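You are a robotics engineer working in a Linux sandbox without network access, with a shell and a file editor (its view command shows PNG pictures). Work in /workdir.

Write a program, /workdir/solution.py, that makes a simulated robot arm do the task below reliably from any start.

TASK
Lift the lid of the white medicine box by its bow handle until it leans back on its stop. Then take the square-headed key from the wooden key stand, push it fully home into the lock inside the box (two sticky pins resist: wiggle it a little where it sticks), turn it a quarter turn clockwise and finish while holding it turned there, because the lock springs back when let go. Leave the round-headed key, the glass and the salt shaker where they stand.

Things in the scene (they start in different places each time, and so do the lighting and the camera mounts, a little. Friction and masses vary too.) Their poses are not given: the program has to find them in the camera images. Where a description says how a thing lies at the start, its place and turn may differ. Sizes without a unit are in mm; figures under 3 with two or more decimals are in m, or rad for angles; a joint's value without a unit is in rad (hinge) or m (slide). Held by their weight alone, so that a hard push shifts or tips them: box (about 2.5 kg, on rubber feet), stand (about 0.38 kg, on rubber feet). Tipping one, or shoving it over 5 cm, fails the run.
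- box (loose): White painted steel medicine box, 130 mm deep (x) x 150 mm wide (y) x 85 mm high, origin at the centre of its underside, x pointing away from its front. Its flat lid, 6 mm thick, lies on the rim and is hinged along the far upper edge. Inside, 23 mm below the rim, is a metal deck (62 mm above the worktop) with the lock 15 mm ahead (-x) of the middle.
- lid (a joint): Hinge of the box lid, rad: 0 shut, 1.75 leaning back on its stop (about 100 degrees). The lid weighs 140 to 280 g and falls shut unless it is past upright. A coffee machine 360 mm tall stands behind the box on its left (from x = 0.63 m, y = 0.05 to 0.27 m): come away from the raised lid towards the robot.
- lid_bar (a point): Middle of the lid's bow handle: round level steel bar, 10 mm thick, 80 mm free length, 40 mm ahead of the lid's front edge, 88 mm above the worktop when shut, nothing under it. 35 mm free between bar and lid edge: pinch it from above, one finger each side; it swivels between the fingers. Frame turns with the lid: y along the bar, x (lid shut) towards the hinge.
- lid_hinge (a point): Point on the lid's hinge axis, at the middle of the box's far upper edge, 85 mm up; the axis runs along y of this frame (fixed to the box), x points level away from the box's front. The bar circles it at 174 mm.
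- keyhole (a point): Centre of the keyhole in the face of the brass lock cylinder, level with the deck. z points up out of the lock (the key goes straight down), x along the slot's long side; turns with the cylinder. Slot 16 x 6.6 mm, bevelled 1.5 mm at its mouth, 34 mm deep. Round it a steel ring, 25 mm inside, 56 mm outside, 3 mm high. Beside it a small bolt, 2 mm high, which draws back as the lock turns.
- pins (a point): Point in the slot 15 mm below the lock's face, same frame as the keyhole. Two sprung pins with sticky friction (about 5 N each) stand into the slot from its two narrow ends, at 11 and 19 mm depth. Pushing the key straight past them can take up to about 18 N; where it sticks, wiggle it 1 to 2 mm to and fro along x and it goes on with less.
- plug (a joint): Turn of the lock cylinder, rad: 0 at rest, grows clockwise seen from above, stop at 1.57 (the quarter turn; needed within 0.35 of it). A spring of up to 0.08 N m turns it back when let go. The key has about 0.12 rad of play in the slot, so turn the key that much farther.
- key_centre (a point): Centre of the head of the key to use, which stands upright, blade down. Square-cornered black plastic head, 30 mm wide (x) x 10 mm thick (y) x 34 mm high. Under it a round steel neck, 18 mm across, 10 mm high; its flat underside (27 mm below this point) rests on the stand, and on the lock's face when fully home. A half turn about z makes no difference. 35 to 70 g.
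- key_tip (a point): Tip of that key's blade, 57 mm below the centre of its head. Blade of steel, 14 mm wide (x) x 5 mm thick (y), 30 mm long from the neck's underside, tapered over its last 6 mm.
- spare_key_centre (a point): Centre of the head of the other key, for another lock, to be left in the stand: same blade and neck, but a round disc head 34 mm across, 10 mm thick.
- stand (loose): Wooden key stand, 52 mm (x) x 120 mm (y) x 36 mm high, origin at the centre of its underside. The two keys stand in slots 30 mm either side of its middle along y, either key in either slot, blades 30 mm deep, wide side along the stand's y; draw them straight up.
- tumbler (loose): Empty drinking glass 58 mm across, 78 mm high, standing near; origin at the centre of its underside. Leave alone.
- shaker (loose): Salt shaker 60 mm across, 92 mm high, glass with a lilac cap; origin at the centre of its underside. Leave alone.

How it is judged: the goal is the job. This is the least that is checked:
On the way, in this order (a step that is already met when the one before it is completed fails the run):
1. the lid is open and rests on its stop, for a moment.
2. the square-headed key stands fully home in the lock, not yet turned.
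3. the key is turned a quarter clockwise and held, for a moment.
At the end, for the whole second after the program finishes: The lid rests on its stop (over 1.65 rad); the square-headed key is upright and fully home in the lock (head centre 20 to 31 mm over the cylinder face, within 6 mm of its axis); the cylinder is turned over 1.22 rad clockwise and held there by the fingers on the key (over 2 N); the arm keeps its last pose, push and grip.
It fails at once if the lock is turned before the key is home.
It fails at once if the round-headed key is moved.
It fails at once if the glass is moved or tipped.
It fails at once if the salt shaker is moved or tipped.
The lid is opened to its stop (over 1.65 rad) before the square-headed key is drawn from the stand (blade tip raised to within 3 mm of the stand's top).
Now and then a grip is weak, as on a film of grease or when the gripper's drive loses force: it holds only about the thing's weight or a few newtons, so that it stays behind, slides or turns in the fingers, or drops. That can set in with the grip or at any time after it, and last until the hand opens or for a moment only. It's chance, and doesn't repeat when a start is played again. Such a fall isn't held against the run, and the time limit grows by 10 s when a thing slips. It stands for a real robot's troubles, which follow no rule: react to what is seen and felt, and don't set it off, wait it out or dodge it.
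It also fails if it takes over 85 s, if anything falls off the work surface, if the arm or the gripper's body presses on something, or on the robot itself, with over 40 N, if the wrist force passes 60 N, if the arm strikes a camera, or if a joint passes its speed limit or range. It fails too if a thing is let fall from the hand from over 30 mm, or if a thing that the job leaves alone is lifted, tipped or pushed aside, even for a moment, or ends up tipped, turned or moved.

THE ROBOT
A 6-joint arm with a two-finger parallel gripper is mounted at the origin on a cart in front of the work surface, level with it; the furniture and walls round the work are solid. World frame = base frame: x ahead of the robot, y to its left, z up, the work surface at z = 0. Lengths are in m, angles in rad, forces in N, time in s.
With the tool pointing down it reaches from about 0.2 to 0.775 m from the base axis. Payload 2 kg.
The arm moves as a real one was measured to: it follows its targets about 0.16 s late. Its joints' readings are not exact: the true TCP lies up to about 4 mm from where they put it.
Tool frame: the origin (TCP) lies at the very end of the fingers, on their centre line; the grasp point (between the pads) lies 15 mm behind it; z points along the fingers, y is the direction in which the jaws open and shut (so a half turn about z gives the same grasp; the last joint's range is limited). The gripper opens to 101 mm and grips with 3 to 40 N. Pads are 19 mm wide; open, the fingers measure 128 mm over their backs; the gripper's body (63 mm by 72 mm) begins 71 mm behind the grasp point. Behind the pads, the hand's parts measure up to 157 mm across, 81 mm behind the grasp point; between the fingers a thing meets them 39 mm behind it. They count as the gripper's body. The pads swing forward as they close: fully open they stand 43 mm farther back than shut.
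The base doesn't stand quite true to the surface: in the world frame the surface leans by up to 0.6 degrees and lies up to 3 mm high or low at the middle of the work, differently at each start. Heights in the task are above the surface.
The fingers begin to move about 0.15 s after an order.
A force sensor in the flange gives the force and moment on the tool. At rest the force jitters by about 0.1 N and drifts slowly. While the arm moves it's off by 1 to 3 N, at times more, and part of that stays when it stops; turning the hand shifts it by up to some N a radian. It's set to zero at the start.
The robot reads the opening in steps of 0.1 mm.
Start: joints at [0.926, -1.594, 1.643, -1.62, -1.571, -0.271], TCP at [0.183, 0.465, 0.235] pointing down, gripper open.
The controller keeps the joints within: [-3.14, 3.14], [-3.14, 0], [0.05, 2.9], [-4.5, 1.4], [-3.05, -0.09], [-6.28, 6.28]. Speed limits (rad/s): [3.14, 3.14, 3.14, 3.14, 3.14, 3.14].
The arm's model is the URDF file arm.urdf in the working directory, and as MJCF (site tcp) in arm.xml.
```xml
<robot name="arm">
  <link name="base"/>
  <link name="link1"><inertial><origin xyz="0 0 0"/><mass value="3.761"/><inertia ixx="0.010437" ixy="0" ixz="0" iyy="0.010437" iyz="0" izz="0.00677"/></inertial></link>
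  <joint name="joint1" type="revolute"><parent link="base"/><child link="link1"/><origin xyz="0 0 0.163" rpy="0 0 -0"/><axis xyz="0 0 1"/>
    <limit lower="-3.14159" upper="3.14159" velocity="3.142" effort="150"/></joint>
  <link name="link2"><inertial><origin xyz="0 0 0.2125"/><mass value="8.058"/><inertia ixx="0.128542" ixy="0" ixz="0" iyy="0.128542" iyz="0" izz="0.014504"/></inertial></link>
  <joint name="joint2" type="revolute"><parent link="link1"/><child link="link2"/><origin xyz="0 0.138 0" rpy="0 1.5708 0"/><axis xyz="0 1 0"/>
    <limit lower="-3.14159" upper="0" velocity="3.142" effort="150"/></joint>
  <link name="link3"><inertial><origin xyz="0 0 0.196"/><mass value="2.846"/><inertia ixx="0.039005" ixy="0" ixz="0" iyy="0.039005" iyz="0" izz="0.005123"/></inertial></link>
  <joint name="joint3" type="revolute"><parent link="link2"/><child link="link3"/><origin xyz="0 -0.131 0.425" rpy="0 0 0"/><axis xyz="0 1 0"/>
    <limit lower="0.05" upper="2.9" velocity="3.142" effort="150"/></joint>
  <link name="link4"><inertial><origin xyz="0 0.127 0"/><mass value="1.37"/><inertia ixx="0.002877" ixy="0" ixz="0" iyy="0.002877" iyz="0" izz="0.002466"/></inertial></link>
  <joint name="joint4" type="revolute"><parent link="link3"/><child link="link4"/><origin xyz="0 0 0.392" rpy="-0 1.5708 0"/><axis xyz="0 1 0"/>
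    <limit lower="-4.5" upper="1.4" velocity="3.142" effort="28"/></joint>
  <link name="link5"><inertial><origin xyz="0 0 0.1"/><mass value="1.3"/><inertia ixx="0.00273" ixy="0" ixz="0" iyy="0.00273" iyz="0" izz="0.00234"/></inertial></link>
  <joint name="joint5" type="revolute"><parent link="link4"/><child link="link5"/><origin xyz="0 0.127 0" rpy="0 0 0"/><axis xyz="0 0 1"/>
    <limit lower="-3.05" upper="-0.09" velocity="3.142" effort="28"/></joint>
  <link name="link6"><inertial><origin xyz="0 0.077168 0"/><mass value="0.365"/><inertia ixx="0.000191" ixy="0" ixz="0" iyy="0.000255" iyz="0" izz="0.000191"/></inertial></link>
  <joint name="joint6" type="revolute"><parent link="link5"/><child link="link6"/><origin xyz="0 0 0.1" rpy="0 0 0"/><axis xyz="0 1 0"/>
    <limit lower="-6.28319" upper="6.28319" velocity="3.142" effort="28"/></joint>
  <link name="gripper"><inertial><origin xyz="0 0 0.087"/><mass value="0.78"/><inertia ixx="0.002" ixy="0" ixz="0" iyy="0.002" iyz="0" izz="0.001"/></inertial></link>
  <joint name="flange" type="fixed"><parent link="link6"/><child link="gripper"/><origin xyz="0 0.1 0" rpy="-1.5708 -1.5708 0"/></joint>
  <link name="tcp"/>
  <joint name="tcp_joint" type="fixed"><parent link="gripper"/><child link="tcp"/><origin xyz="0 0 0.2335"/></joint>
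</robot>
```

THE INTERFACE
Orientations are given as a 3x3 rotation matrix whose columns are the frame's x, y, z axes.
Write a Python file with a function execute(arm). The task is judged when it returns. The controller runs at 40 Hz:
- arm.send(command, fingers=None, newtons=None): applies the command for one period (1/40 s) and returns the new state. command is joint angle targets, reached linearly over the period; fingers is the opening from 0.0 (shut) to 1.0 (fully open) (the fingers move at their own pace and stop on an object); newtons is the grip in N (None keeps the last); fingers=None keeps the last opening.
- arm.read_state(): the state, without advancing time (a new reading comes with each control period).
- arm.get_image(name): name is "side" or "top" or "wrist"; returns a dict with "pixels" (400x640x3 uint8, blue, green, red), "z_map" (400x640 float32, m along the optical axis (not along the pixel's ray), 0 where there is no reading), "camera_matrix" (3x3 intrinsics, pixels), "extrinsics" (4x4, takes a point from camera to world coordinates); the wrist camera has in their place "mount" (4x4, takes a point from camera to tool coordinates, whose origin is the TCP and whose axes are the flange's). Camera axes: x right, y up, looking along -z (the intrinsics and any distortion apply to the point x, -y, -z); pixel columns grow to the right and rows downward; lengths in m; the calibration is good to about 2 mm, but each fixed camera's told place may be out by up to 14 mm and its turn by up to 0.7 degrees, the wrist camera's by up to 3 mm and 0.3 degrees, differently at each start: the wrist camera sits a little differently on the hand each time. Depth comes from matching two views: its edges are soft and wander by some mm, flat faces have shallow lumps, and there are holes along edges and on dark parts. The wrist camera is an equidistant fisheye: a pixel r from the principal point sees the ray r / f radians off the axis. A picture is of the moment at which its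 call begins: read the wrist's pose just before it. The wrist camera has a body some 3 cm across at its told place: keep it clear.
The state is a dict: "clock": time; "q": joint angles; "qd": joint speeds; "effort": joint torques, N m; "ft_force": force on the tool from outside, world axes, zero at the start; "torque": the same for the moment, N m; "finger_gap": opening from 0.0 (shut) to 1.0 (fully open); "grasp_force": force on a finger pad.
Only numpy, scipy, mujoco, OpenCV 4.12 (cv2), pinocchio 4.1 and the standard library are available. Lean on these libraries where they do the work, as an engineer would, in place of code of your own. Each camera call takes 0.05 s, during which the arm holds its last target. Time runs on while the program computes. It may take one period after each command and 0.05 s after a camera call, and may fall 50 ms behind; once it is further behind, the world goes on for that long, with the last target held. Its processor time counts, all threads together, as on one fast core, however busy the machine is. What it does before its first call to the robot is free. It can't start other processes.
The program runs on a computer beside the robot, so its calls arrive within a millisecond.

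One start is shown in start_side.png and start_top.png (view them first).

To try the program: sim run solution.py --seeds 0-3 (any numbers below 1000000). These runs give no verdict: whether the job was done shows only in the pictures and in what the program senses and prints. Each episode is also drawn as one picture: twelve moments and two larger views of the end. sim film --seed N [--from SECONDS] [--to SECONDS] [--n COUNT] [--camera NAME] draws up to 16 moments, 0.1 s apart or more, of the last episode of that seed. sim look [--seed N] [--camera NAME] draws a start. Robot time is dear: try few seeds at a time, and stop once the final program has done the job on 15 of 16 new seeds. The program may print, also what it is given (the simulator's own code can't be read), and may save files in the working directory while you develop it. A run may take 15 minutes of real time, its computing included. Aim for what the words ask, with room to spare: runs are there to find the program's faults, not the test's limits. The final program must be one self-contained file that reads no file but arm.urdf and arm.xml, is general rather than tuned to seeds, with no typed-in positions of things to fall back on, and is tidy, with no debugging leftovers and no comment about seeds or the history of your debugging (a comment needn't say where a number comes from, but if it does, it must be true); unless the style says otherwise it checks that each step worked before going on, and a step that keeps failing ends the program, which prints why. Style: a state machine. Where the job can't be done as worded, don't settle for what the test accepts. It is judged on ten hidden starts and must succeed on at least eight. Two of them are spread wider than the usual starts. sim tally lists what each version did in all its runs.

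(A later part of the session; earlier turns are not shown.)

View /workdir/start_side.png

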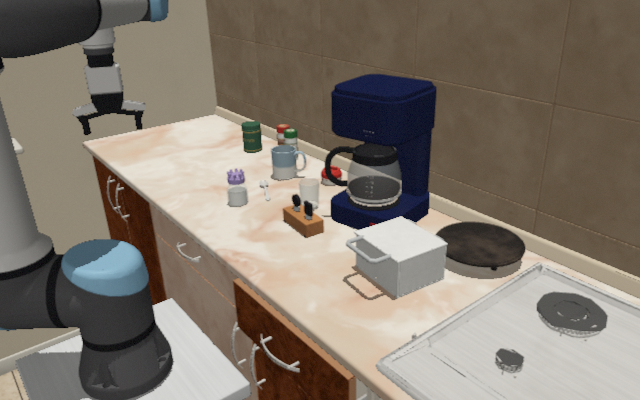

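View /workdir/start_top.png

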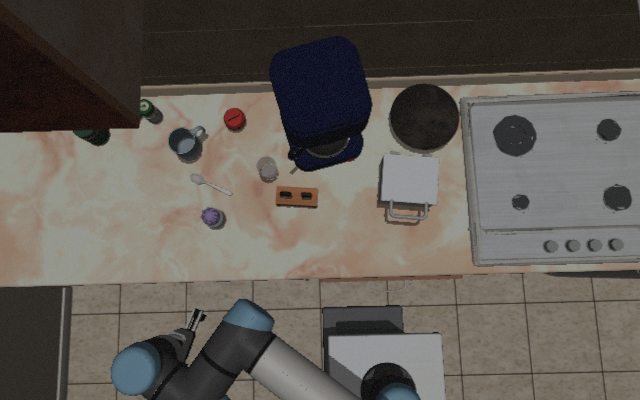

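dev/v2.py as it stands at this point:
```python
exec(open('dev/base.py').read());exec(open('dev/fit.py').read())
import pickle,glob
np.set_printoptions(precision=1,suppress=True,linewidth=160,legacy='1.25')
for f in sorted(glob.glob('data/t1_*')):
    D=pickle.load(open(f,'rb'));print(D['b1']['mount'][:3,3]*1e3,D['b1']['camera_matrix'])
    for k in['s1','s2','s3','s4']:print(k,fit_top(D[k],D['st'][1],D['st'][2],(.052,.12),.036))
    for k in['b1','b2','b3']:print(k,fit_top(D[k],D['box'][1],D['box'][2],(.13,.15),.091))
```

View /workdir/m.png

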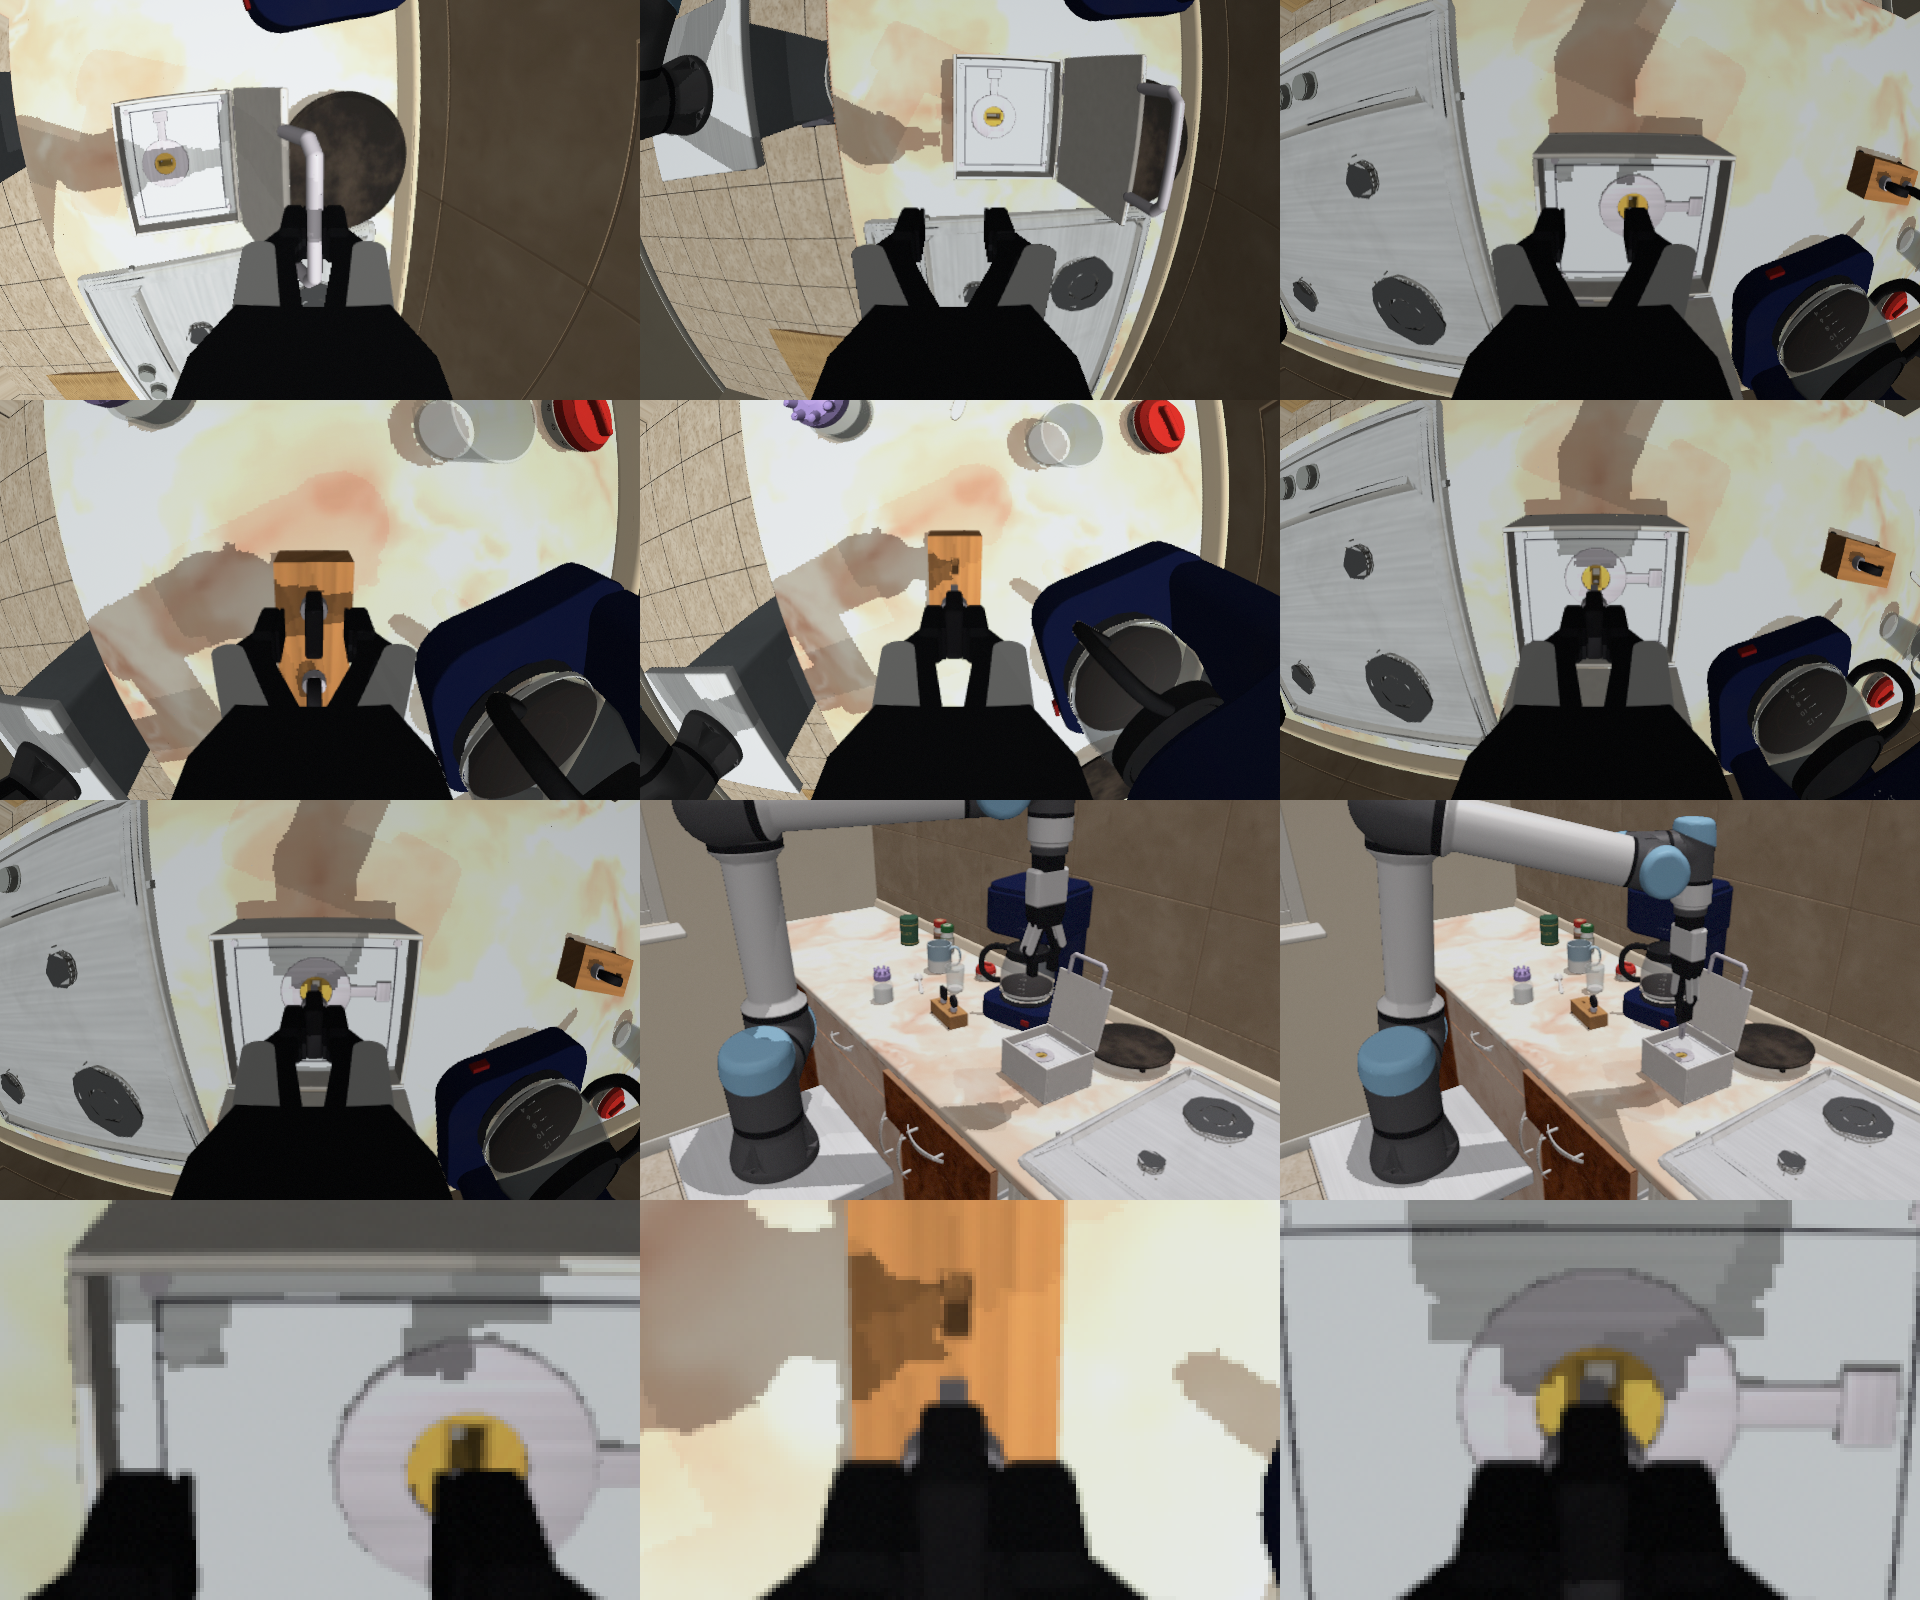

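```bash
cd /workdir; cat > dev/v4.py <<'E'
exec(open('dev/base.py').read());exec(open('dev/fit.py').read())
import pickle,glob
np.set_printoptions(precision=1,suppress=True)
D=pickle.load(open(sorted(glob.glob('data/t2_*'))[-1],'rb'));row=[]
for k in['k0','k1','k2','k3','h1','h2']:
    im=dict(D[k],p=np.zeros(3),R=np.eye(3));d,o=rays(im);P=o+d*im['z_map'][...,None]
    if k=='k0':P[...,2]-=.046
    m=(im['z_map']>0)&(np.abs(P[...,1])<.003)
    c=np.full((780,480,3),255,'uint8')
    for t in range(-40,41,10):cv2.line(c,(240+t*6,0),(240+t*6,780),(200,200,200) if t else (0,0,0))
    for t in range(-60,70,10):cv2.line(c,(0,360+t*6),(480,360+t*6),(200,200,200) if t else (0,0,0))
    for q in P[m]*1e3:cv2.circle(c,(int(240+q[0]*6),int(360+q[2]*6)),2,(0,0,200),-1)
    row.append(c)
cv2.imwrite('m.png',np.vstack([np.hstack(row[:3]),np.hstack(row[3:])]))
B,by=D['B'];Rb=rot_z(by)
for k in['o','l1','h1']:
    im=D[k];d,o=rays(im);P=o+d*im['z_map'][...,None];L=(P-B)@Rb
    r=np.hypot(L[...,0]+.015,L[...,1]);hsv=cv2.cvtColor(im['pixels'],cv2.COLOR_BGR2HSV)
    ring=np.median(L[(r>.016)&(r<.024)&(np.abs(L[...,2]-.063)<.01)][:,2]);deck=np.median(L[(r>.033)&(r<.042)&(np.abs(L[...,2]-.063)<.01)][:,2])
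    E=((o+d*((B[2]+deck+.0015-o[2])/d[...,2:]))-B)@Rb
    m=(hsv[...,1]>110)&(np.hypot(E[...,0]+.015,E[...,1])<.025)&(hsv[...,2]>40)
    print(k,ring,deck,cv2.minEnclosingCircle(E[m][:,:2].astype('float32')*1e3),np.percentile(hsv[m],[5,50,95],axis=0).tolist())
    X=L-[.067,0,.085];rr=np.hypot(X[...,0],X[...,2]);m=(np.abs(X[...,1])<.05)&(rr>.05)&(rr<.12)&(X[...,2]>.002)&(im['z_map']>0)
    print(m.sum(),np.percentile(np.arctan2(X[m][:,2],-X[m][:,0]),[20,50,80]).tolist())
E
python3 dev/v4.py
```

View /workdir/m.png

```text
o 0.06556865642578574 0.06247538038988526 ((-14.699100494384766, 1.5871670246124268), 12.140483856201172) [[20.0, 127.0, 91.0], [21.0, 162.0, 160.0], [21.0, 164.0, 167.0]]
2883 [1.7006901337969331, 1.7073902252793847, 1.7118079164032782]
l1 0.06506135306232483 0.06215829021034597 ((-13.269586563110352, -1.296226143836975), 11.704584121704102) [[20.0, 121.30000000000001, 100.0], [24.0, 153.0, 198.0], [25.0, 165.0, 208.0]]
4423 [1.7570375583733278, 1.7641580869593019, 1.771584220829985]
h1 0.06548907684882727 0.06262333204397785 ((-11.50235652923584, 0.6229180693626404), 12.29903507232666) [[20.0, 129.0, 68.0], [24.0, 155.0, 187.0], [25.0, 168.0, 192.0]]
700 [0.5613849169194826, 0.6869060674448322, 0.9084074223662127]
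```

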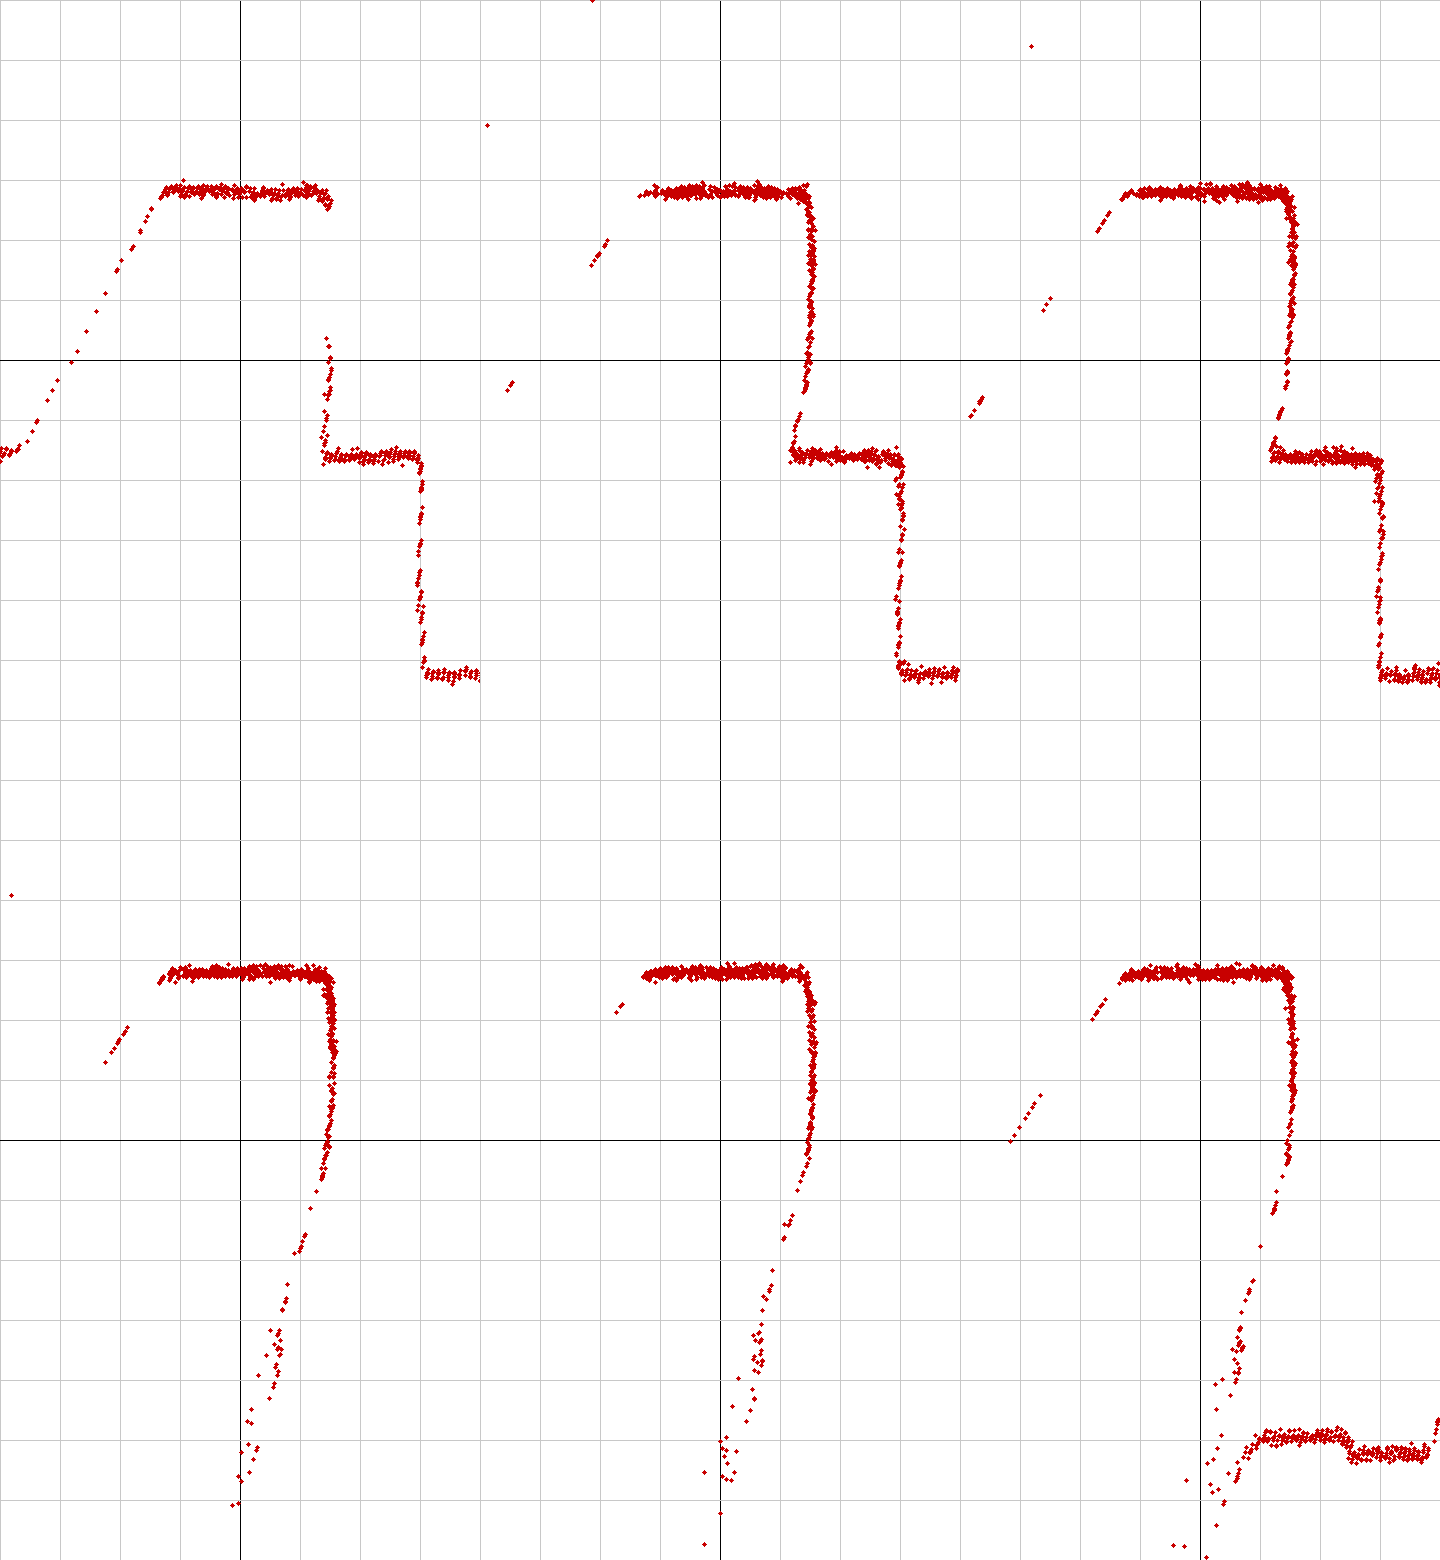

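```bash
cd /workdir; cat > dev/v5.py <<'E'
exec(open('dev/base.py').read());exec(open('dev/fit.py').read())
import pickle,glob
for f in sorted(glob.glob('data/t1_*')):
    D=pickle.load(open(f,'rb'))
    for k in('s3','s4'):
        im=D[k];r=fit_top(im,D['st'][1],D['st'][2],(.052,.12),.036);d,o=rays(im)
        L=((o+d*im['z_map'][...,None])[im['z_map']>0]-np.r_[r[0],r[3]-36]/1e3)@rot_z(np.radians(r[1]))*1e3
        for s in(-30,30):
            Q=L[(np.abs(L[:,0])<3.5)&(L[:,2]>65)&(L[:,2]<90)&(np.abs(L[:,1]-s)<20)];u=Q[:,1]-s
            print(k,s,len(Q),[round(float(np.median(Q[np.abs(u-a)<1.5,2])),1) if (np.abs(u-a)<1.5).any() else None for a in range(-15,16,3)])
E
python3 dev/v5.py
```

```text
s3 -30 408 [70.2, 74.7, 77.1, 78.7, 79.4, 79.4, 79.3, 78.5, 77.1, 74.0, 70.0]
s3 30 533 [73.7, 79.9, 79.8, 79.7, 79.6, 79.7, 79.7, 79.8, 79.9, 79.7, 78.2]
s4 -30 264 [68.3, 74.2, 76.8, 78.7, 78.9, 79.4, 79.2, 78.1, 76.6, 74.1, 70.2]
s4 30 305 [72.0, 79.6, 79.6, 79.7, 79.9, 79.9, 79.8, 79.7, 79.7, 79.3, 67.2]
s3 -30 475 [76.3, 79.6, 80.2, 80.3, 80.0, 80.0, 80.2, 79.8, 80.0, 79.9, 76.6]
s3 30 510 [70.7, 73.7, 76.8, 77.8, 79.3, 79.3, 79.4, 78.4, 77.0, 74.4, 70.8]
s4 -30 271 [73.0, 79.3, 80.2, 80.0, 79.8, 80.2, 80.4, 80.3, 80.4, 79.6, 76.7]
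s4 30 299 [71.0, 73.7, 76.4, 77.7, 79.2, 79.5, 79.2, 78.2, 77.0, 74.8, 70.6]
```

```bash
cd /workdir; cat > solution.py <<'E'
"""Open the medicine box, put the square-headed key into its lock, turn it and hold it.

The top camera finds the box and the key stand roughly, the wrist camera measures each thing
from close by, and every contact is made under force control. `Job` is the state machine.
Lengths are in m, angles in rad, forces in N. Poses are pinocchio SE3.
"""
from collections import Counter

import cv2
import numpy as np
import pinocchio as pin
from scipy.optimize import least_squares

cv2.setNumThreads(1)

X, Y, Z = np.eye(3)

# Robot
DT = 1 / 40
JOINT_LOW = np.array([-3.14, -3.14, 0.05, -4.5, -3.05, -6.28])
JOINT_HIGH = np.array([3.14, 0.0, 2.9, 1.4, -0.09, 6.28])
JOINT_SPEED = 2.0
FULL_OPENING = 0.101
PAD_WIDTH = 0.019
OPENING = 0.032             # finger gap for coming down over the bar or a key
EMPTY_GAP = 0.004           # fingers closer than this hold nothing
ADMITTANCE = 0.00035        # m/s of yielding for each N of contact force
COLLISION_FORCE = 25.0

# Box: origin under its middle, x towards the hinge
LID_SIZE = np.array([0.130, 0.150])
LID_TOP = 0.091
RIM = 0.085
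BAR = np.array([-0.105, 0.0, 0.088])
BAR_THICKNESS = 0.010
BAR_RADIUS = 0.174
HINGE = np.array([BAR[0] + BAR_RADIUS, 0.0, RIM])
LID_STOP = 1.75
KEYHOLE = np.array([-0.015, 0.0, 0.062])
RING_HEIGHT = 0.003
PLUG_STOP = 1.57
KEY_PLAY = 0.12

# Key: origin in the middle of its head, x along the wide side, blade towards -z
HEAD = np.array([0.030, 0.010, 0.034])
NECK_DROP = 0.027
TIP_DROP = 0.057
BLADE_LENGTH = TIP_DROP - NECK_DROP

# Stand: origin under its middle, y along the row of slots
STAND_SIZE = np.array([0.052, 0.120])
STAND_TOP = 0.036
SLOT_OFFSET = 0.030

BAR_FORCE = 14.0
KEY_FORCE = 40.0
CARRY_HEIGHT = RIM + 0.025 + TIP_DROP       # of the key's head
MAX_TRIES = 4


class Failure(Exception):
    """The job cannot go on."""


# ---------------------------------------------------------------- geometry

def frame(point=(0, 0, 0), yaw=0.0):
    return pin.SE3(pin.exp3(Z * yaw), np.array(point, float))


def turned(rotation_vector):
    return pin.SE3(pin.exp3(rotation_vector), np.zeros(3))


def shifted(pose, offset):
    """The pose moved by an offset in world axes."""
    return pin.SE3(pose.rotation, pose.translation + offset)


def pointing_down(point, yaw):
    """Tool pose with the fingers down and the camera on the side that `yaw` points to."""
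    return frame(point, yaw) * turned(X * np.pi)


def yaw_of(pose):
    return np.arctan2(pose.rotation[1, 0], pose.rotation[0, 0])


def local(pose, points):
    return (points - pose.translation) @ pose.rotation


def ease(s):
    return s ** 3 * (10 - 15 * s + 6 * s * s)


def beyond(value, dead_band):
    return value - np.clip(value, -dead_band, dead_band)


def box_distance(points, size):
    """Signed distance from points to a box or rectangle centred on the origin."""
    over = np.abs(points) - size / 2
    return np.linalg.norm(np.maximum(over, 0), axis=-1) + np.minimum(over.max(axis=-1), 0)


# Tool pose in the key's frame: from above, the fingertips clear of the neck.
TOP_GRIP = pointing_down((0, 0, -0.011), 0.0)


# ---------------------------------------------------------------- perception

class View:
    """One picture with the world ray and world point of each pixel."""

    def __init__(self, image, camera, rays):
        self.pixels = image["pixels"]
        self.valid = image["z_map"] > 0
        self.origin = camera.translation
        self.rays = rays @ camera.rotation.T
        self.points = self.origin + self.rays * image["z_map"][..., None]
        self.cloud = self.points[self.valid]

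    def on_level(self, pixels, height):
        """Where the rays of the chosen pixels meet a level plane."""
        rays = self.rays[pixels]
        return self.origin + rays * (height - self.origin[2]) / rays[:, 2:]


def pixel_rays(image, fisheye):
    """Rays in camera axes, scaled to unit depth."""
    matrix = image["camera_matrix"]
    rows, cols = np.indices(image["z_map"].shape)
    x, y = (cols - matrix[0, 2]) / matrix[0, 0], (rows - matrix[1, 2]) / matrix[1, 1]
    radius = np.maximum(np.hypot(x, y), 1e-9)
    scale = np.tan(radius) / radius if fisheye else 1.0
    return np.dstack([x * scale, -y * scale, -np.ones_like(x)])


def mount_error(cloud):
    """Sideways error of the wrist camera's told place, from the fully open pads (tool frame)."""
    pads = cloud[(cloud[:, 2] > -0.072) & (cloud[:, 2] < -0.057)]
    x, y = pads[:, 0], pads[:, 1]
    inner = (np.abs(x) < 0.005) & (np.abs(np.abs(y) - FULL_OPENING / 2) < 0.007)
    left, right = y[inner & (y > 0)], y[inner & (y < 0)]
    if min(len(left), len(right)) < 10:
        return None
    middle = (np.median(left) + np.median(right)) / 2
    side = x[(np.abs(np.abs(y - middle) - FULL_OPENING / 2 - 0.006) < 0.003) & (x > 0) & (x < 0.02)]
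    return np.array([np.median(side) - PAD_WIDTH / 2, middle, 0]) if len(side) >= 10 else None


def heights_over_worktop(view):
    """Height of each pixel over the worktop's fitted plane; NaN out of the arm's reach."""
    points = view.points
    reach = view.valid & (np.hypot(points[..., 0], points[..., 1]) < 0.8) & (points[..., 0] > 0.2)
    sample = points[reach][::7]
    terms = np.c_[sample[:, :2], np.ones(len(sample))]
    plane = np.zeros(3)
    for tolerance in (0.03, 0.012, 0.006):
        near = np.abs(sample[:, 2] - terms @ plane) < tolerance
        plane = np.linalg.lstsq(terms[near], sample[near, 2], rcond=None)[0]
    return np.where(reach, points[..., 2] - points[..., :2] @ plane[:2] - plane[2], np.nan)


def find_block(view, heights, size, top, headroom):
    """Rough pose of the raised patch that best matches a block's top, or None."""
    mask = ((heights > top - 0.014) & (heights < top + headroom)).astype(np.uint8)
    mask = cv2.morphologyEx(mask, cv2.MORPH_CLOSE, np.ones((3, 3)))
    mask = cv2.morphologyEx(mask, cv2.MORPH_OPEN, cv2.getStructuringElement(cv2.MORPH_ELLIPSE, (9, 9)))
    count, labels = cv2.connectedComponents(mask)
    best, least = None, 0.045
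    for label in range(1, count):
        patch = (labels == label) & np.isfinite(heights)
        if patch.sum() < 100:
            continue
        centre, sides, degrees = cv2.minAreaRect(view.points[patch][:, :2].astype(np.float32))
        yaw = np.radians(degrees) + (np.pi / 2 if sides[0] > sides[1] else 0)
        misfit = np.abs(np.sort(sides) - size).sum() + abs(np.median(heights[patch]) - top)
        if misfit < least:
            best, least = frame((*centre, 0), (yaw + np.pi / 2) % np.pi - np.pi / 2), misfit
    return best


def measure_block(view, guess, size, top):
    """Pose of a block from the outline of its top, seen from above, or None."""
    points = local(guess, view.points)
    distance = box_distance(points[..., :2], size)
    inside = view.valid & (distance < -0.005) & (np.abs(points[..., 2] - top) < 0.015)
    if inside.sum() < 500:
        return None
    level = np.median(view.points[inside][:, 2])
    mask = view.valid & (distance < 0.03) & (np.abs(view.points[..., 2] - level - 0.025) < 0.033)
    mask = cv2.morphologyEx(mask.astype(np.uint8), cv2.MORPH_CLOSE, np.ones((5, 5)))
    contours = cv2.findContours(mask, cv2.RETR_EXTERNAL, cv2.CHAIN_APPROX_NONE)[0]
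    cols, rows = max(contours, key=cv2.contourArea)[:, 0].T
    outline = view.on_level((rows, cols), level)

    def misfit(v):
        return box_distance(local(frame((v[0], v[1], 0), v[2]), outline)[:, :2], v[3:])

    values = np.r_[guess.translation[:2], yaw_of(guess), size]
    for scale in (0.004, 0.001):
        values = least_squares(misfit, values, loss="cauchy", f_scale=scale).x
    if np.abs(values[3:] - size).max() > 0.008:
        return None
    return frame((values[0], values[1], level - top), values[2])


def bar_offset(view, box):
    """How far along the box's x the bar lies from where it is expected, or None."""
    points = local(box, view.cloud) - BAR
    on_bar = (np.abs(points - Z * 0.002) < (0.012, 0.030, 0.008)).all(axis=1)
    return points[on_bar, 0].mean() if on_bar.sum() > 150 else None


def lid_angle(view, box):
    """Angle of the lid about its hinge, or None if it is not seen."""
    x, y, z = (local(box, view.cloud) - HINGE).T
    on_lid = (np.abs(y) < 0.05) & (np.abs(np.hypot(x, z) - 0.085) < 0.035) & (z > 0.002)
    return np.median(np.arctan2(z[on_lid], -x[on_lid])) if on_lid.sum() > 500 else None


def face_height(view, lock):
    """Height of the lock's face, from the top of the ring round it, or None."""
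    points = local(lock, view.cloud)
    ring = (np.abs(np.hypot(points[:, 0], points[:, 1]) - 0.020) < 0.004) & (np.abs(points[:, 2]) < 0.012)
    return np.median(view.cloud[ring, 2]) - RING_HEIGHT if ring.sum() > 50 else None


def measure_lock(view, guess):
    """Pose of the keyhole from the brass disc round it, or None if that is not seen whole."""
    height = face_height(view, guess)
    if height is None:
        return None
    hsv = cv2.cvtColor(view.pixels, cv2.COLOR_BGR2HSV)
    brass = cv2.inRange(hsv, (12, 95, 35), (38, 255, 255)) > 0
    # The ring hides the disc's near edge; half way up the ring what is seen is symmetric.
    spots = view.on_level(brass, height + RING_HEIGHT / 2)[:, :2]
    spots = spots[np.linalg.norm(spots - guess.translation[:2], axis=1) < 0.024]
    if len(spots) < 60:
        return None
    spots = spots[np.linalg.norm(spots - np.median(spots, axis=0), axis=1) < 0.017]
    hull = cv2.moments(cv2.convexHull((spots * 1000).astype(np.float32)))
    if not 330 < hull["m00"] < 580:
        return None
    return frame((hull["m10"] / hull["m00"] / 1000, hull["m01"] / hull["m00"] / 1000, height), yaw_of(guess))


def shoulder_drop(view, key):
    """How much lower an upright head's shoulders are than its crown, or None if none is seen."""
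    points = local(key, view.cloud) - Z * HEAD[2] / 2
    top = points[(np.abs(points[:, 1]) < 0.004) & (np.abs(points[:, 2]) < 0.012)]
    crown = top[np.abs(top[:, 0]) < 0.004, 2]
    shoulders = top[np.abs(np.abs(top[:, 0]) - 0.011) < 0.002, 2]
    return np.median(crown) - np.median(shoulders) if min(len(crown), len(shoulders)) >= 10 else None


def head_in_hand(cloud, guess):
    """Pose of a key held by its flat faces, from its profile between the pads, or None.

    The cloud and the poses are in the tool frame.
    """
    x, y, z = cloud.T
    profile = cloud[(np.abs(y) < 0.003) & (np.abs(x) < 0.032) & (z > -0.045) & (z < 0.02)]
    if len(profile) < 150:
        return None
    profile = profile[profile[:, 2] < np.percentile(profile[:, 2], 5) + 0.022]

    def pose(v):
        return shifted(guess * turned(Y * v[2]), (v[0], 0, v[1]))

    def misfit(v):
        return box_distance(local(pose(v), profile)[:, ::2], HEAD[::2])

    values = np.array([0, np.percentile(profile[:, 2], 25) + HEAD[2] / 2 - guess.translation[2], 0])
    for scale in (0.003, 0.0007):
        values = least_squares(misfit, values, loss="cauchy", f_scale=scale, x_scale=(1, 1, 50)).x
    return pose(values) if np.mean(np.abs(misfit(values)) < 0.0015) > 0.6 else None


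# ---------------------------------------------------------------- robot

class Robot:
    """Cartesian motion, force sensing and cameras on top of the joint interface."""

    def __init__(self, arm):
        self.model = pin.buildModelFromUrdf("arm.urdf")
        self.data = self.model.createData()
        self.tcp = self.model.getFrameId("tcp")
        self.arm = arm
        self.state = arm.read_state()
        self.joints = np.array(self.state["q"])
        self.target = self.forward(self.joints)
        self.force_bias = np.zeros(3)
        self.mount_error = np.zeros(3)
        self.rays = {}

    def forward(self, joints):
        pin.framesForwardKinematics(self.model, self.data, joints)
        return self.data.oMf[self.tcp].copy()

    def inverse(self, pose, joints):
        for _ in range(30):
            error = pin.log6(self.forward(joints).actInv(pose)).vector
            if np.abs(error).max() < 1e-6 and (joints > JOINT_LOW).all() and (joints < JOINT_HIGH).all():
                return joints
            jacobian = pin.computeFrameJacobian(self.model, self.data, joints, self.tcp)
            joints = joints + np.linalg.lstsq(jacobian, error, rcond=1e-4)[0]
        raise Failure(f"the arm cannot reach {pose.translation.round(3)}")

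    @property
    def pose(self):
        return self.forward(np.array(self.state["q"]))

    @property
    def force(self):
        return self.state["ft_force"] - self.force_bias

    @property
    def gap(self):
        return self.state["finger_gap"] * FULL_OPENING

    def step(self, pose=None, gap=None, newtons=None):
        """Command one control period."""
        if pose is not None:
            change = self.inverse(pose, self.joints) - self.joints
            limit = 1.25 * JOINT_SPEED * DT
            self.joints = self.joints + change * limit / max(np.abs(change).max(), limit)
            self.target = pose
        self.state = self.arm.send(self.joints, None if gap is None else gap / FULL_OPENING, newtons)

    def wait(self, seconds, gap=None):
        for _ in range(round(seconds / DT)):
            self.step(gap=gap)

    def settle(self):
        """Wait for the arm to catch up with its target."""
        for _ in range(16):
            self.step()
            if np.abs(self.state["q"] - self.joints).max() < 4e-4:
                break

    def tare(self):
        """Zero the force reading; the hand must be still and touch nothing."""
        readings = []
        for _ in range(5):
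            self.step()
            readings.append(self.state["ft_force"])
        self.force_bias = np.mean(readings, axis=0)

    def move(self, goal, speed=0.25, gap=None, bow=(0, 0, 0), until=None):
        """Move to a pose on a line, bent at its middle by `bow`; False if `until` stopped it."""
        start = self.target
        travel = goal.translation - start.translation
        turn = pin.log3(goal.rotation @ start.rotation.T)

        def along(s):
            return pin.SE3(pin.exp3(turn * s) @ start.rotation,
                           start.translation + travel * s + np.multiply(bow, 4 * s * (1 - s)))

        path = [self.joints]
        for s in np.linspace(0.1, 1, 10):
            path.append(self.inverse(along(s), path[-1]))
        swing = 10 * np.abs(np.diff(path, axis=0)).max()
        length = np.linalg.norm(travel)
        steps = int(max(length / speed, 1.9 * swing / JOINT_SPEED, np.sqrt(4 * length), 0.2) / DT)
        for i in range(1, steps + 1):
            self.step(along(ease(i / steps)), gap)
            if until is not None and until():
                self.step(along(ease(min((i + 1) / steps, 1))))
                self.settle()
                return False
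            if np.linalg.norm(self.force) > COLLISION_FORCE:
                self.step(along(ease(max(i - 8, 0) / steps)))
                raise Failure(f"the hand ran into something at {self.pose.translation.round(3)}")
        return True

    def grip(self, width, newtons):
        """Close slowly on a thing, yielding sideways so as not to drag it; True if it is held."""
        self.settle()
        self.tare()
        for gap in np.r_[np.full(5, width + 0.007), width + np.linspace(0.007, -0.002, 20), np.zeros(14)]:
            jaws = self.target.rotation[:, 1]
            give = ADMITTANCE * DT * beyond(self.force @ jaws, 0.7)
            self.step(shifted(self.target, jaws * give), gap, newtons)
        return abs(self.gap - width) < 0.004

    def release(self, gap=OPENING):
        self.wait(0.5, gap)

    def look(self, name="wrist"):
        self.settle()
        tool = self.pose
        image = self.arm.get_image(name)
        if name not in self.rays:
            self.rays[name] = pixel_rays(image, fisheye=name == "wrist")
        if name == "wrist":
            camera = tool * shifted(pin.SE3(np.array(image["mount"], float)), -self.mount_error)
        else:
            camera = pin.SE3(np.array(image["extrinsics"], float))
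        return View(image, camera, self.rays[name])


# ---------------------------------------------------------------- state machine

class Job:
    """Each state does one step, checks it, and returns the state that follows."""

    def __init__(self, arm):
        self.robot = Robot(arm)
        self.tries = Counter()
        self.box = self.stand = self.lock = None
        self.hinge = None       # frame on the hinge, as the hand that holds the bar has to circle it
        self.slot = None        # mouth of the stand's slot that the square-headed key is in
        self.key = None         # pose of the key while it is not held
        self.held = None        # pose of the key in the tool frame while it is held

    def run(self):
        state = self.survey
        while state is not None:
            print(f"{self.robot.state['clock']:5.1f} s  {state.__name__}")
            state = state()

    def retry(self, trouble, state):
        self.tries[trouble] += 1
        if self.tries[trouble] >= MAX_TRIES:
            raise Failure(f"{trouble}, {MAX_TRIES} times")
        print(f"         {trouble}")
        return state

    def empty(self):
        return self.robot.gap < EMPTY_GAP

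    def key_pose(self):
        return self.robot.pose * self.held

    def carry(self, key, **options):
        """Bring the held key to a pose; False if it fell out on the way."""
        return self.robot.move(key * self.held.inverse(), until=self.empty, **options)

    def check_key(self, view):
        """Measure the key in the fingers; returns how far its tip has slipped, or None if it is gone."""
        if self.empty():
            return None
        seen = head_in_hand(local(self.robot.pose, view.cloud), self.held)
        if seen is None:
            return None
        slip = np.linalg.norm(seen.act(-Z * TIP_DROP) - self.held.act(-Z * TIP_DROP))
        self.held = seen
        return slip

    # ---- lid

    def survey(self):
        robot = self.robot
        error = mount_error(local(robot.pose, robot.look().cloud))
        if error is None:
            return self.retry("the wrist camera does not see the finger pads", self.survey)
        view = robot.look("top")
        heights = heights_over_worktop(view)
        self.box = find_block(view, heights, LID_SIZE, LID_TOP, 0.014)
        self.stand = find_block(view, heights, STAND_SIZE, STAND_TOP, 0.05)
        if self.box is None or self.stand is None:
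            return self.retry("the top camera does not see both box and stand", self.survey)
        robot.mount_error = error
        return self.measure_box

    def measure_box(self):
        robot = self.robot
        robot.move(self.box * pointing_down((-0.04, -0.055, 0.16), np.pi / 2), speed=0.35, gap=OPENING)
        box = measure_block(robot.look(), self.box, LID_SIZE, LID_TOP)
        if box is None:
            return self.retry("the lid's outline is not found", self.measure_box)
        self.box = box
        return self.grasp_bar

    def on_bar(self, angle):
        """Tool pose that holds the bar at a lid angle; it leans towards the robot as the lid rises."""
        bar = (self.hinge * turned(Y * angle)).act(BAR - HINGE)
        lean = turned(-Y * 0.35 * angle / LID_STOP)
        return frame(bar, yaw_of(self.hinge)) * lean * pointing_down((0, 0, -0.014), np.pi / 2)

    def grasp_bar(self):
        robot = self.robot
        self.hinge = self.box * frame(HINGE)
        robot.move(shifted(self.on_bar(0), Z * 0.04))
        offset = bar_offset(robot.look(), self.box)
        if offset is None:
            return self.retry("the bar is not seen", self.measure_box)
        self.hinge = self.hinge * frame(X * offset)
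        robot.move(self.on_bar(0), speed=0.07)
        if not robot.grip(BAR_THICKNESS, BAR_FORCE):
            return self.retry("the fingers missed the bar", self.leave_lid)
        self.hinge = shifted(self.hinge, robot.target.translation - self.on_bar(0).translation)
        return self.swing_lid

    def swing_lid(self):
        """Carry the bar round the hinge, yielding across the arc and slowing under load."""
        robot = self.robot
        progress = 0.0
        for _ in range(round(10 / DT)):
            angle = (LID_STOP - 0.015) * (1 - np.cos(np.pi * progress)) / 2
            across = (self.hinge * turned(Y * angle)).rotation[:, :2]
            load = robot.force @ across
            self.hinge = shifted(self.hinge, across @ beyond(load, 2.0) * ADMITTANCE * DT)
            robot.step(self.on_bar(angle))
            if self.empty():
                return self.retry("the bar slipped out of the fingers", self.leave_lid)
            if progress >= 1:
                robot.settle()
                return self.leave_lid
            pace = np.clip((18 - np.linalg.norm(robot.force)) / 12, 0, 1)
            progress = min(progress + pace * DT / 3.8, 1)
        raise Failure("the lid is stuck")

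    def leave_lid(self):
        robot = self.robot
        robot.release()
        robot.move(robot.target * frame(-Z * 0.035))
        robot.move(self.box * pointing_down((-0.06, -0.04, 0.25), np.pi / 2))
        return self.check_lid

    def check_lid(self):
        view = self.robot.look()
        angle = lid_angle(view, self.box)
        if angle is None:
            return self.retry("the lid is not seen", self.check_lid)
        if angle < LID_STOP - 0.08:
            return self.retry("the lid is not on its stop", self.measure_box if angle < 0.3 else self.check_lid)
        self.lock = measure_lock(view, self.box * frame(KEYHOLE))
        if self.lock is None:
            return self.retry("the lock is not seen in the open box", self.check_lid)
        return self.choose_key

    # ---- key

    def choose_key(self):
        """Measure the stand and tell the keys apart by the shoulders of their heads."""
        robot = self.robot
        robot.move(self.stand * pointing_down((0, -0.045, 0.125), np.pi / 2), speed=0.3, bow=(-0.03, 0, 0.02))
        view = robot.look()
        stand = measure_block(view, self.stand, STAND_SIZE, STAND_TOP)
        if stand is None:
            return self.retry("the stand's outline is not found", self.choose_key)
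        self.stand = stand
        slots = [stand * frame((0, side * SLOT_OFFSET, STAND_TOP), np.pi / 2) for side in (-1, 1)]
        drops = [shoulder_drop(view, slot * frame(Z * NECK_DROP)) for slot in slots]
        if None in drops or min(drops) > 0.0018 or max(drops) < 0.0022:
            return self.retry("the keys cannot be told apart", self.choose_key)
        self.slot = slots[np.argmin(drops)]
        self.key = self.slot * frame(Z * NECK_DROP)
        robot.move(shifted(self.key * TOP_GRIP, Z * 0.04))
        return self.grasp_key

    def take_from_above(self):
        """Close on the head of the upright key; True if it is seen and felt in the fingers."""
        robot = self.robot
        robot.move(self.key * TOP_GRIP, speed=0.07)
        self.held = TOP_GRIP.inverse()
        return robot.grip(HEAD[1], KEY_FORCE) and self.check_key(robot.look()) is not None

    def grasp_key(self):
        if not self.take_from_above():
            self.robot.release()
            return self.retry("the fingers missed the key", self.choose_key)
        return self.draw_key

    def draw_key(self):
        """Draw the key straight up, looking half way whether it comes along."""
        robot = self.robot
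        for rise in (0.018, 0.022):
            robot.move(shifted(robot.target, Z * rise), speed=0.04)
            slip = self.check_key(robot.look())
            if slip is None:
                return self.retry("the key slipped out of the fingers", self.find_key)
            if slip > 0.003:
                return self.retry("the key slips in the fingers", self.put_back)
        return self.carry_key

    def put_back(self):
        """Set the key down in its slot again, to take a fresh grip."""
        robot = self.robot
        rise = self.key_pose().translation[2] - self.slot.translation[2] - NECK_DROP
        self.carry(self.slot * frame(Z * (NECK_DROP + max(rise, 0))), speed=0.03)
        self.push_in(self.slot)
        robot.release()
        robot.move(shifted(robot.target, Z * 0.04))
        return self.find_key

    def find_key(self):
        self.robot.release()
        self.robot.move(shifted(self.robot.target, Z * 0.04))
        return self.choose_key

    def carry_key(self):
        robot = self.robot
        key = robot.target * self.held
        hover = self.lock * frame((0.004, 0, CARRY_HEIGHT - KEYHOLE[2]), np.pi)
        if not (self.carry(shifted(key, Z * (hover.translation[2] - key.translation[2])), speed=0.15)
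                and self.carry(hover, bow=(-0.035, 0, 0))):
            return self.retry("the key fell out of the fingers", self.find_key)
        return self.aim_key

    def aim_key(self):
        """Measure key and keyhole in one picture and bring the tip to the keyhole's mouth."""
        view = self.robot.look()
        if self.check_key(view) is None:
            return self.retry("the key fell out of the fingers", self.find_key)
        lock = measure_lock(view, self.lock)
        if lock is None:
            self.carry(shifted(self.robot.target * self.held, Z * 0.01))
            return self.retry("the keyhole is not seen under the key", self.aim_key)
        self.lock = lock
        if not self.carry(lock * frame(Z * (TIP_DROP + 0.003), np.pi), speed=0.08):
            return self.retry("the key fell out of the fingers", self.find_key)
        self.robot.settle()
        self.robot.tare()
        return self.insert_key

    def depth_in(self, slot):
        return slot.translation[2] - self.key_pose().act(-Z * TIP_DROP)[2]

    def push_in(self, slot):
        """Push the key down a slot until it stops, yielding sideways and wiggling where it sticks."""
        robot = self.robot
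        centre = robot.target
        wiggle, deepest, stalled = 0.0, -np.inf, 0.0
        for tick in range(round(12 / DT)):
            depth, force = self.depth_in(slot), robot.force
            entered, seated = depth > 0.005, depth > BLADE_LENGTH - 0.0015
            push = 10 if not entered else 14 if depth > BLADE_LENGTH - 0.003 else 22
            push += 6 * stalled if entered else 0
            give = np.r_[beyond(force[:2], 1.5), force[2] - push]
            centre = shifted(centre, give * ADMITTANCE * DT)
            sticks = entered and not seated and force[2] > 6
            wiggle = np.clip(wiggle + (0.005 if sticks else -0.005) * DT, 0, 0.0013)
            robot.step(shifted(centre, slot.rotation[:, 0] * wiggle * np.sin(2 * np.pi * 2.0 * tick * DT)))
            if depth > deepest + 0.0003:
                deepest, stalled = depth, 0.0
            elif force[2] > 6:
                stalled += DT
            if self.empty() or stalled > (0.4 if seated else 1.5) or depth > BLADE_LENGTH + 0.004:
                break
        for _ in range(12):
            force = robot.force
            centre = shifted(centre, np.r_[beyond(force[:2], 1.0), max(force[2] - 4, 0)] * ADMITTANCE * DT)
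            robot.step(centre)

    def insert_key(self):
        robot = self.robot
        self.push_in(self.lock)
        view = robot.look()
        slip = self.check_key(view)
        if slip is None:
            return self.retry("the key slipped out of the fingers", self.find_key)
        self.lock = shifted(self.lock, Z * ((face_height(view, self.lock) or self.lock.translation[2])
                                            - self.lock.translation[2]))
        depth = self.depth_in(self.lock)
        if depth < 0.006:
            self.carry(shifted(robot.target * self.held, Z * 0.05), speed=0.08)
            return self.retry("the key missed the keyhole", self.aim_key)
        if slip > 0.004:
            return self.retry("the key slips in the fingers", self.regrip_key)
        if depth < BLADE_LENGTH - 0.0015:
            return self.retry("the key is not home", self.regrip_key)
        return self.turn_key

    def regrip_key(self):
        """Let go of the key where it stands in the lock and take it afresh."""
        robot = self.robot
        self.key = frame(self.key_pose().translation, yaw_of(self.lock) + np.pi)
        robot.release()
        if not self.take_from_above():
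            return self.retry("the fingers missed the key", self.find_key)
        return self.insert_key

    def twist(self, angle):
        """One period of turning clockwise about the key, keeping it lightly pressed home."""
        robot = self.robot
        axis = frame((robot.target * self.held).translation)
        force = robot.force
        give = np.r_[beyond(force[:2], 5.0), beyond(force[2] - 4, 2.0)] * ADMITTANCE * DT
        robot.step(shifted(axis * frame(yaw=-angle) * axis.inverse() * robot.target, give))

    def turn_key(self):
        """Turn most of the way, creep on to the stop, and make sure that the grip holds there."""
        robot = self.robot
        angle = PLUG_STOP
        for change in np.diff(ease(np.linspace(0, 1, round(2.2 / DT)))):
            self.twist(change * angle)
        robot.settle()
        spring = robot.state["torque"][2]
        while angle < PLUG_STOP + 2 * KEY_PLAY and robot.state["torque"][2] - spring < 0.1:
            self.twist(0.15 * DT)
            angle += 0.15 * DT
        robot.wait(0.4)
        view = robot.look()
        firm = robot.gap < HEAD[1] + 0.001 and robot.state["grasp_force"] > KEY_FORCE / 4
        if firm and self.check_key(view) is not None and self.depth_in(self.lock) > BLADE_LENGTH - 0.0025:
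            return None
        for change in np.diff(ease(np.linspace(0, 1, round(1.8 / DT)))):
            self.twist(-change * angle)
        robot.settle()
        return self.retry("the grip gave way in the turn", self.regrip_key)


def execute(arm):
    try:
        Job(arm).run()
        print("done: the key is held turned in the lock")
    except Failure as failure:
        print(f"stopped: {failure}")
E
cat > dev/hook.py <<'E'


# ---- development recorder
import pickle as _pk, time as _t
_execute=execute
class _Arm:
    def __init__(s,a): s.a=a; s.log=[]; s.ims=[]; s.last=None
    def read_state(s): s.last=s.a.read_state(); return s.last
    def send(s,q,f=None,n=None):
        s.last=s.a.send(q,f,n); s.log.append(dict(s.last,cmd=np.array(q))); return s.last
    def get_image(s,n):
        im=s.a.get_image(n); s.ims.append(dict(im,name=n,s=s.last)); return im
def _wrap(name,fmt):
    f=globals()[name]
    def g(*a,**k):
        r=f(*a,**k)
        if isinstance(r,pin.SE3): t='%s yaw %.3f'%((r.translation*1e3).round(1),yaw_of(r))+(' tilt %.3f'%r.rotation[0,2] if fmt else '')
        else: t=None if r is None else np.round(np.array(r)*1e3,1)
        print('           .',name,t); return r
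    globals()[name]=g
for _n in('mount_error','find_block','measure_block','bar_offset','lid_angle','measure_lock','shoulder_drop'):_wrap(_n,0)
_wrap('head_in_hand',1)
_d=Job.check_key
def _ck(s,v):
    r=_d(s,v)
    if r is not None and s.lock is not None and np.linalg.norm(local(s.lock,s.key_pose().translation))<.06: print('           . depth %.1f'%(s.depth_in(s.lock)*1e3),'key in lock',(local(s.lock,s.key_pose().translation)*1e3).round(1))
    return r
Job.check_key=_ck
def execute(arm):
    a=_Arm(arm)
    try:_execute(a)
    finally:
        f='/workdir/data/r_%d.pkl'%(_t.time()*1000);print(f);_pk.dump(dict(log=a.log,ims=a.ims),open(f,'wb'))
E
cat solution.py dev/hook.py > dev/run.py; sim run dev/run.py --seeds 1
```

```text
seed 1: ran (35.63 s)
  peaks (forces smoothed over 0.04 s; joint_speed as a share of its limit): {'wrist_N': 15.07, 'joint_speed': 0.61}
  printed:
      0.0 s  survey
               . mount_error [-0.7 -1.1  0. ]
               . find_block [568.1 -13.8   0. ] yaw 0.147
               . find_block [493.2 270.4   0. ] yaw -0.076
      0.1 s  measure_box
               . measure_block [572.3 -34.3   0.7] yaw 0.165
      2.5 s  grasp_bar
               . bar_offset -1.4
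      5.5 s  swing_lid
     10.1 s  leave_lid
     11.7 s  check_lid
               . lid_angle 1746.4
               . measure_lock [559.9 -37.3  63.1] yaw 0.165
     12.1 s  choose_key
               . measure_block [502.2 249.9   1.5] yaw -0.083
               . shoulder_drop 0.1
               . shoulder_drop 4.1
     14.1 s  grasp_key
               . head_in_hand [  0.8   0.  -10.6] yaw 0.000 tilt -0.004
     16.1 s  draw_key
               . head_in_hand [  0.8   0.  -10.6] yaw 0.000 tilt -0.002
               . head_in_hand [  0.7   0.  -10.6] yaw 0.000 tilt -0.007
     17.8 s  carry_key
     20.5 s  aim_key
               . head_in_hand [  0.7   0.  -10.5] yaw 0.000 tilt -0.003
               . measure_lock [560.9 -34.9  63.2] yaw 0.165
     21.9 s  insert_key
               . head_in_hand [  0.7   0.  -10.6] yaw 0.000 tilt -0.010
               . depth 30.5 key in lock [-0.6  0.  26.5]
     29.5 s  turn_key
               . head_in_hand [  0.7   0.  -10.6] yaw -0.000 tilt 0.005
               . depth 30.4 key in lock [-1.4 -1.  26.6]
    done: the key is held turned in the lock
    /workdir/data/r_1799224044238.pkl
seed 1 drawn, picture: /workdir/pics/film_6_1.png
1 run
```

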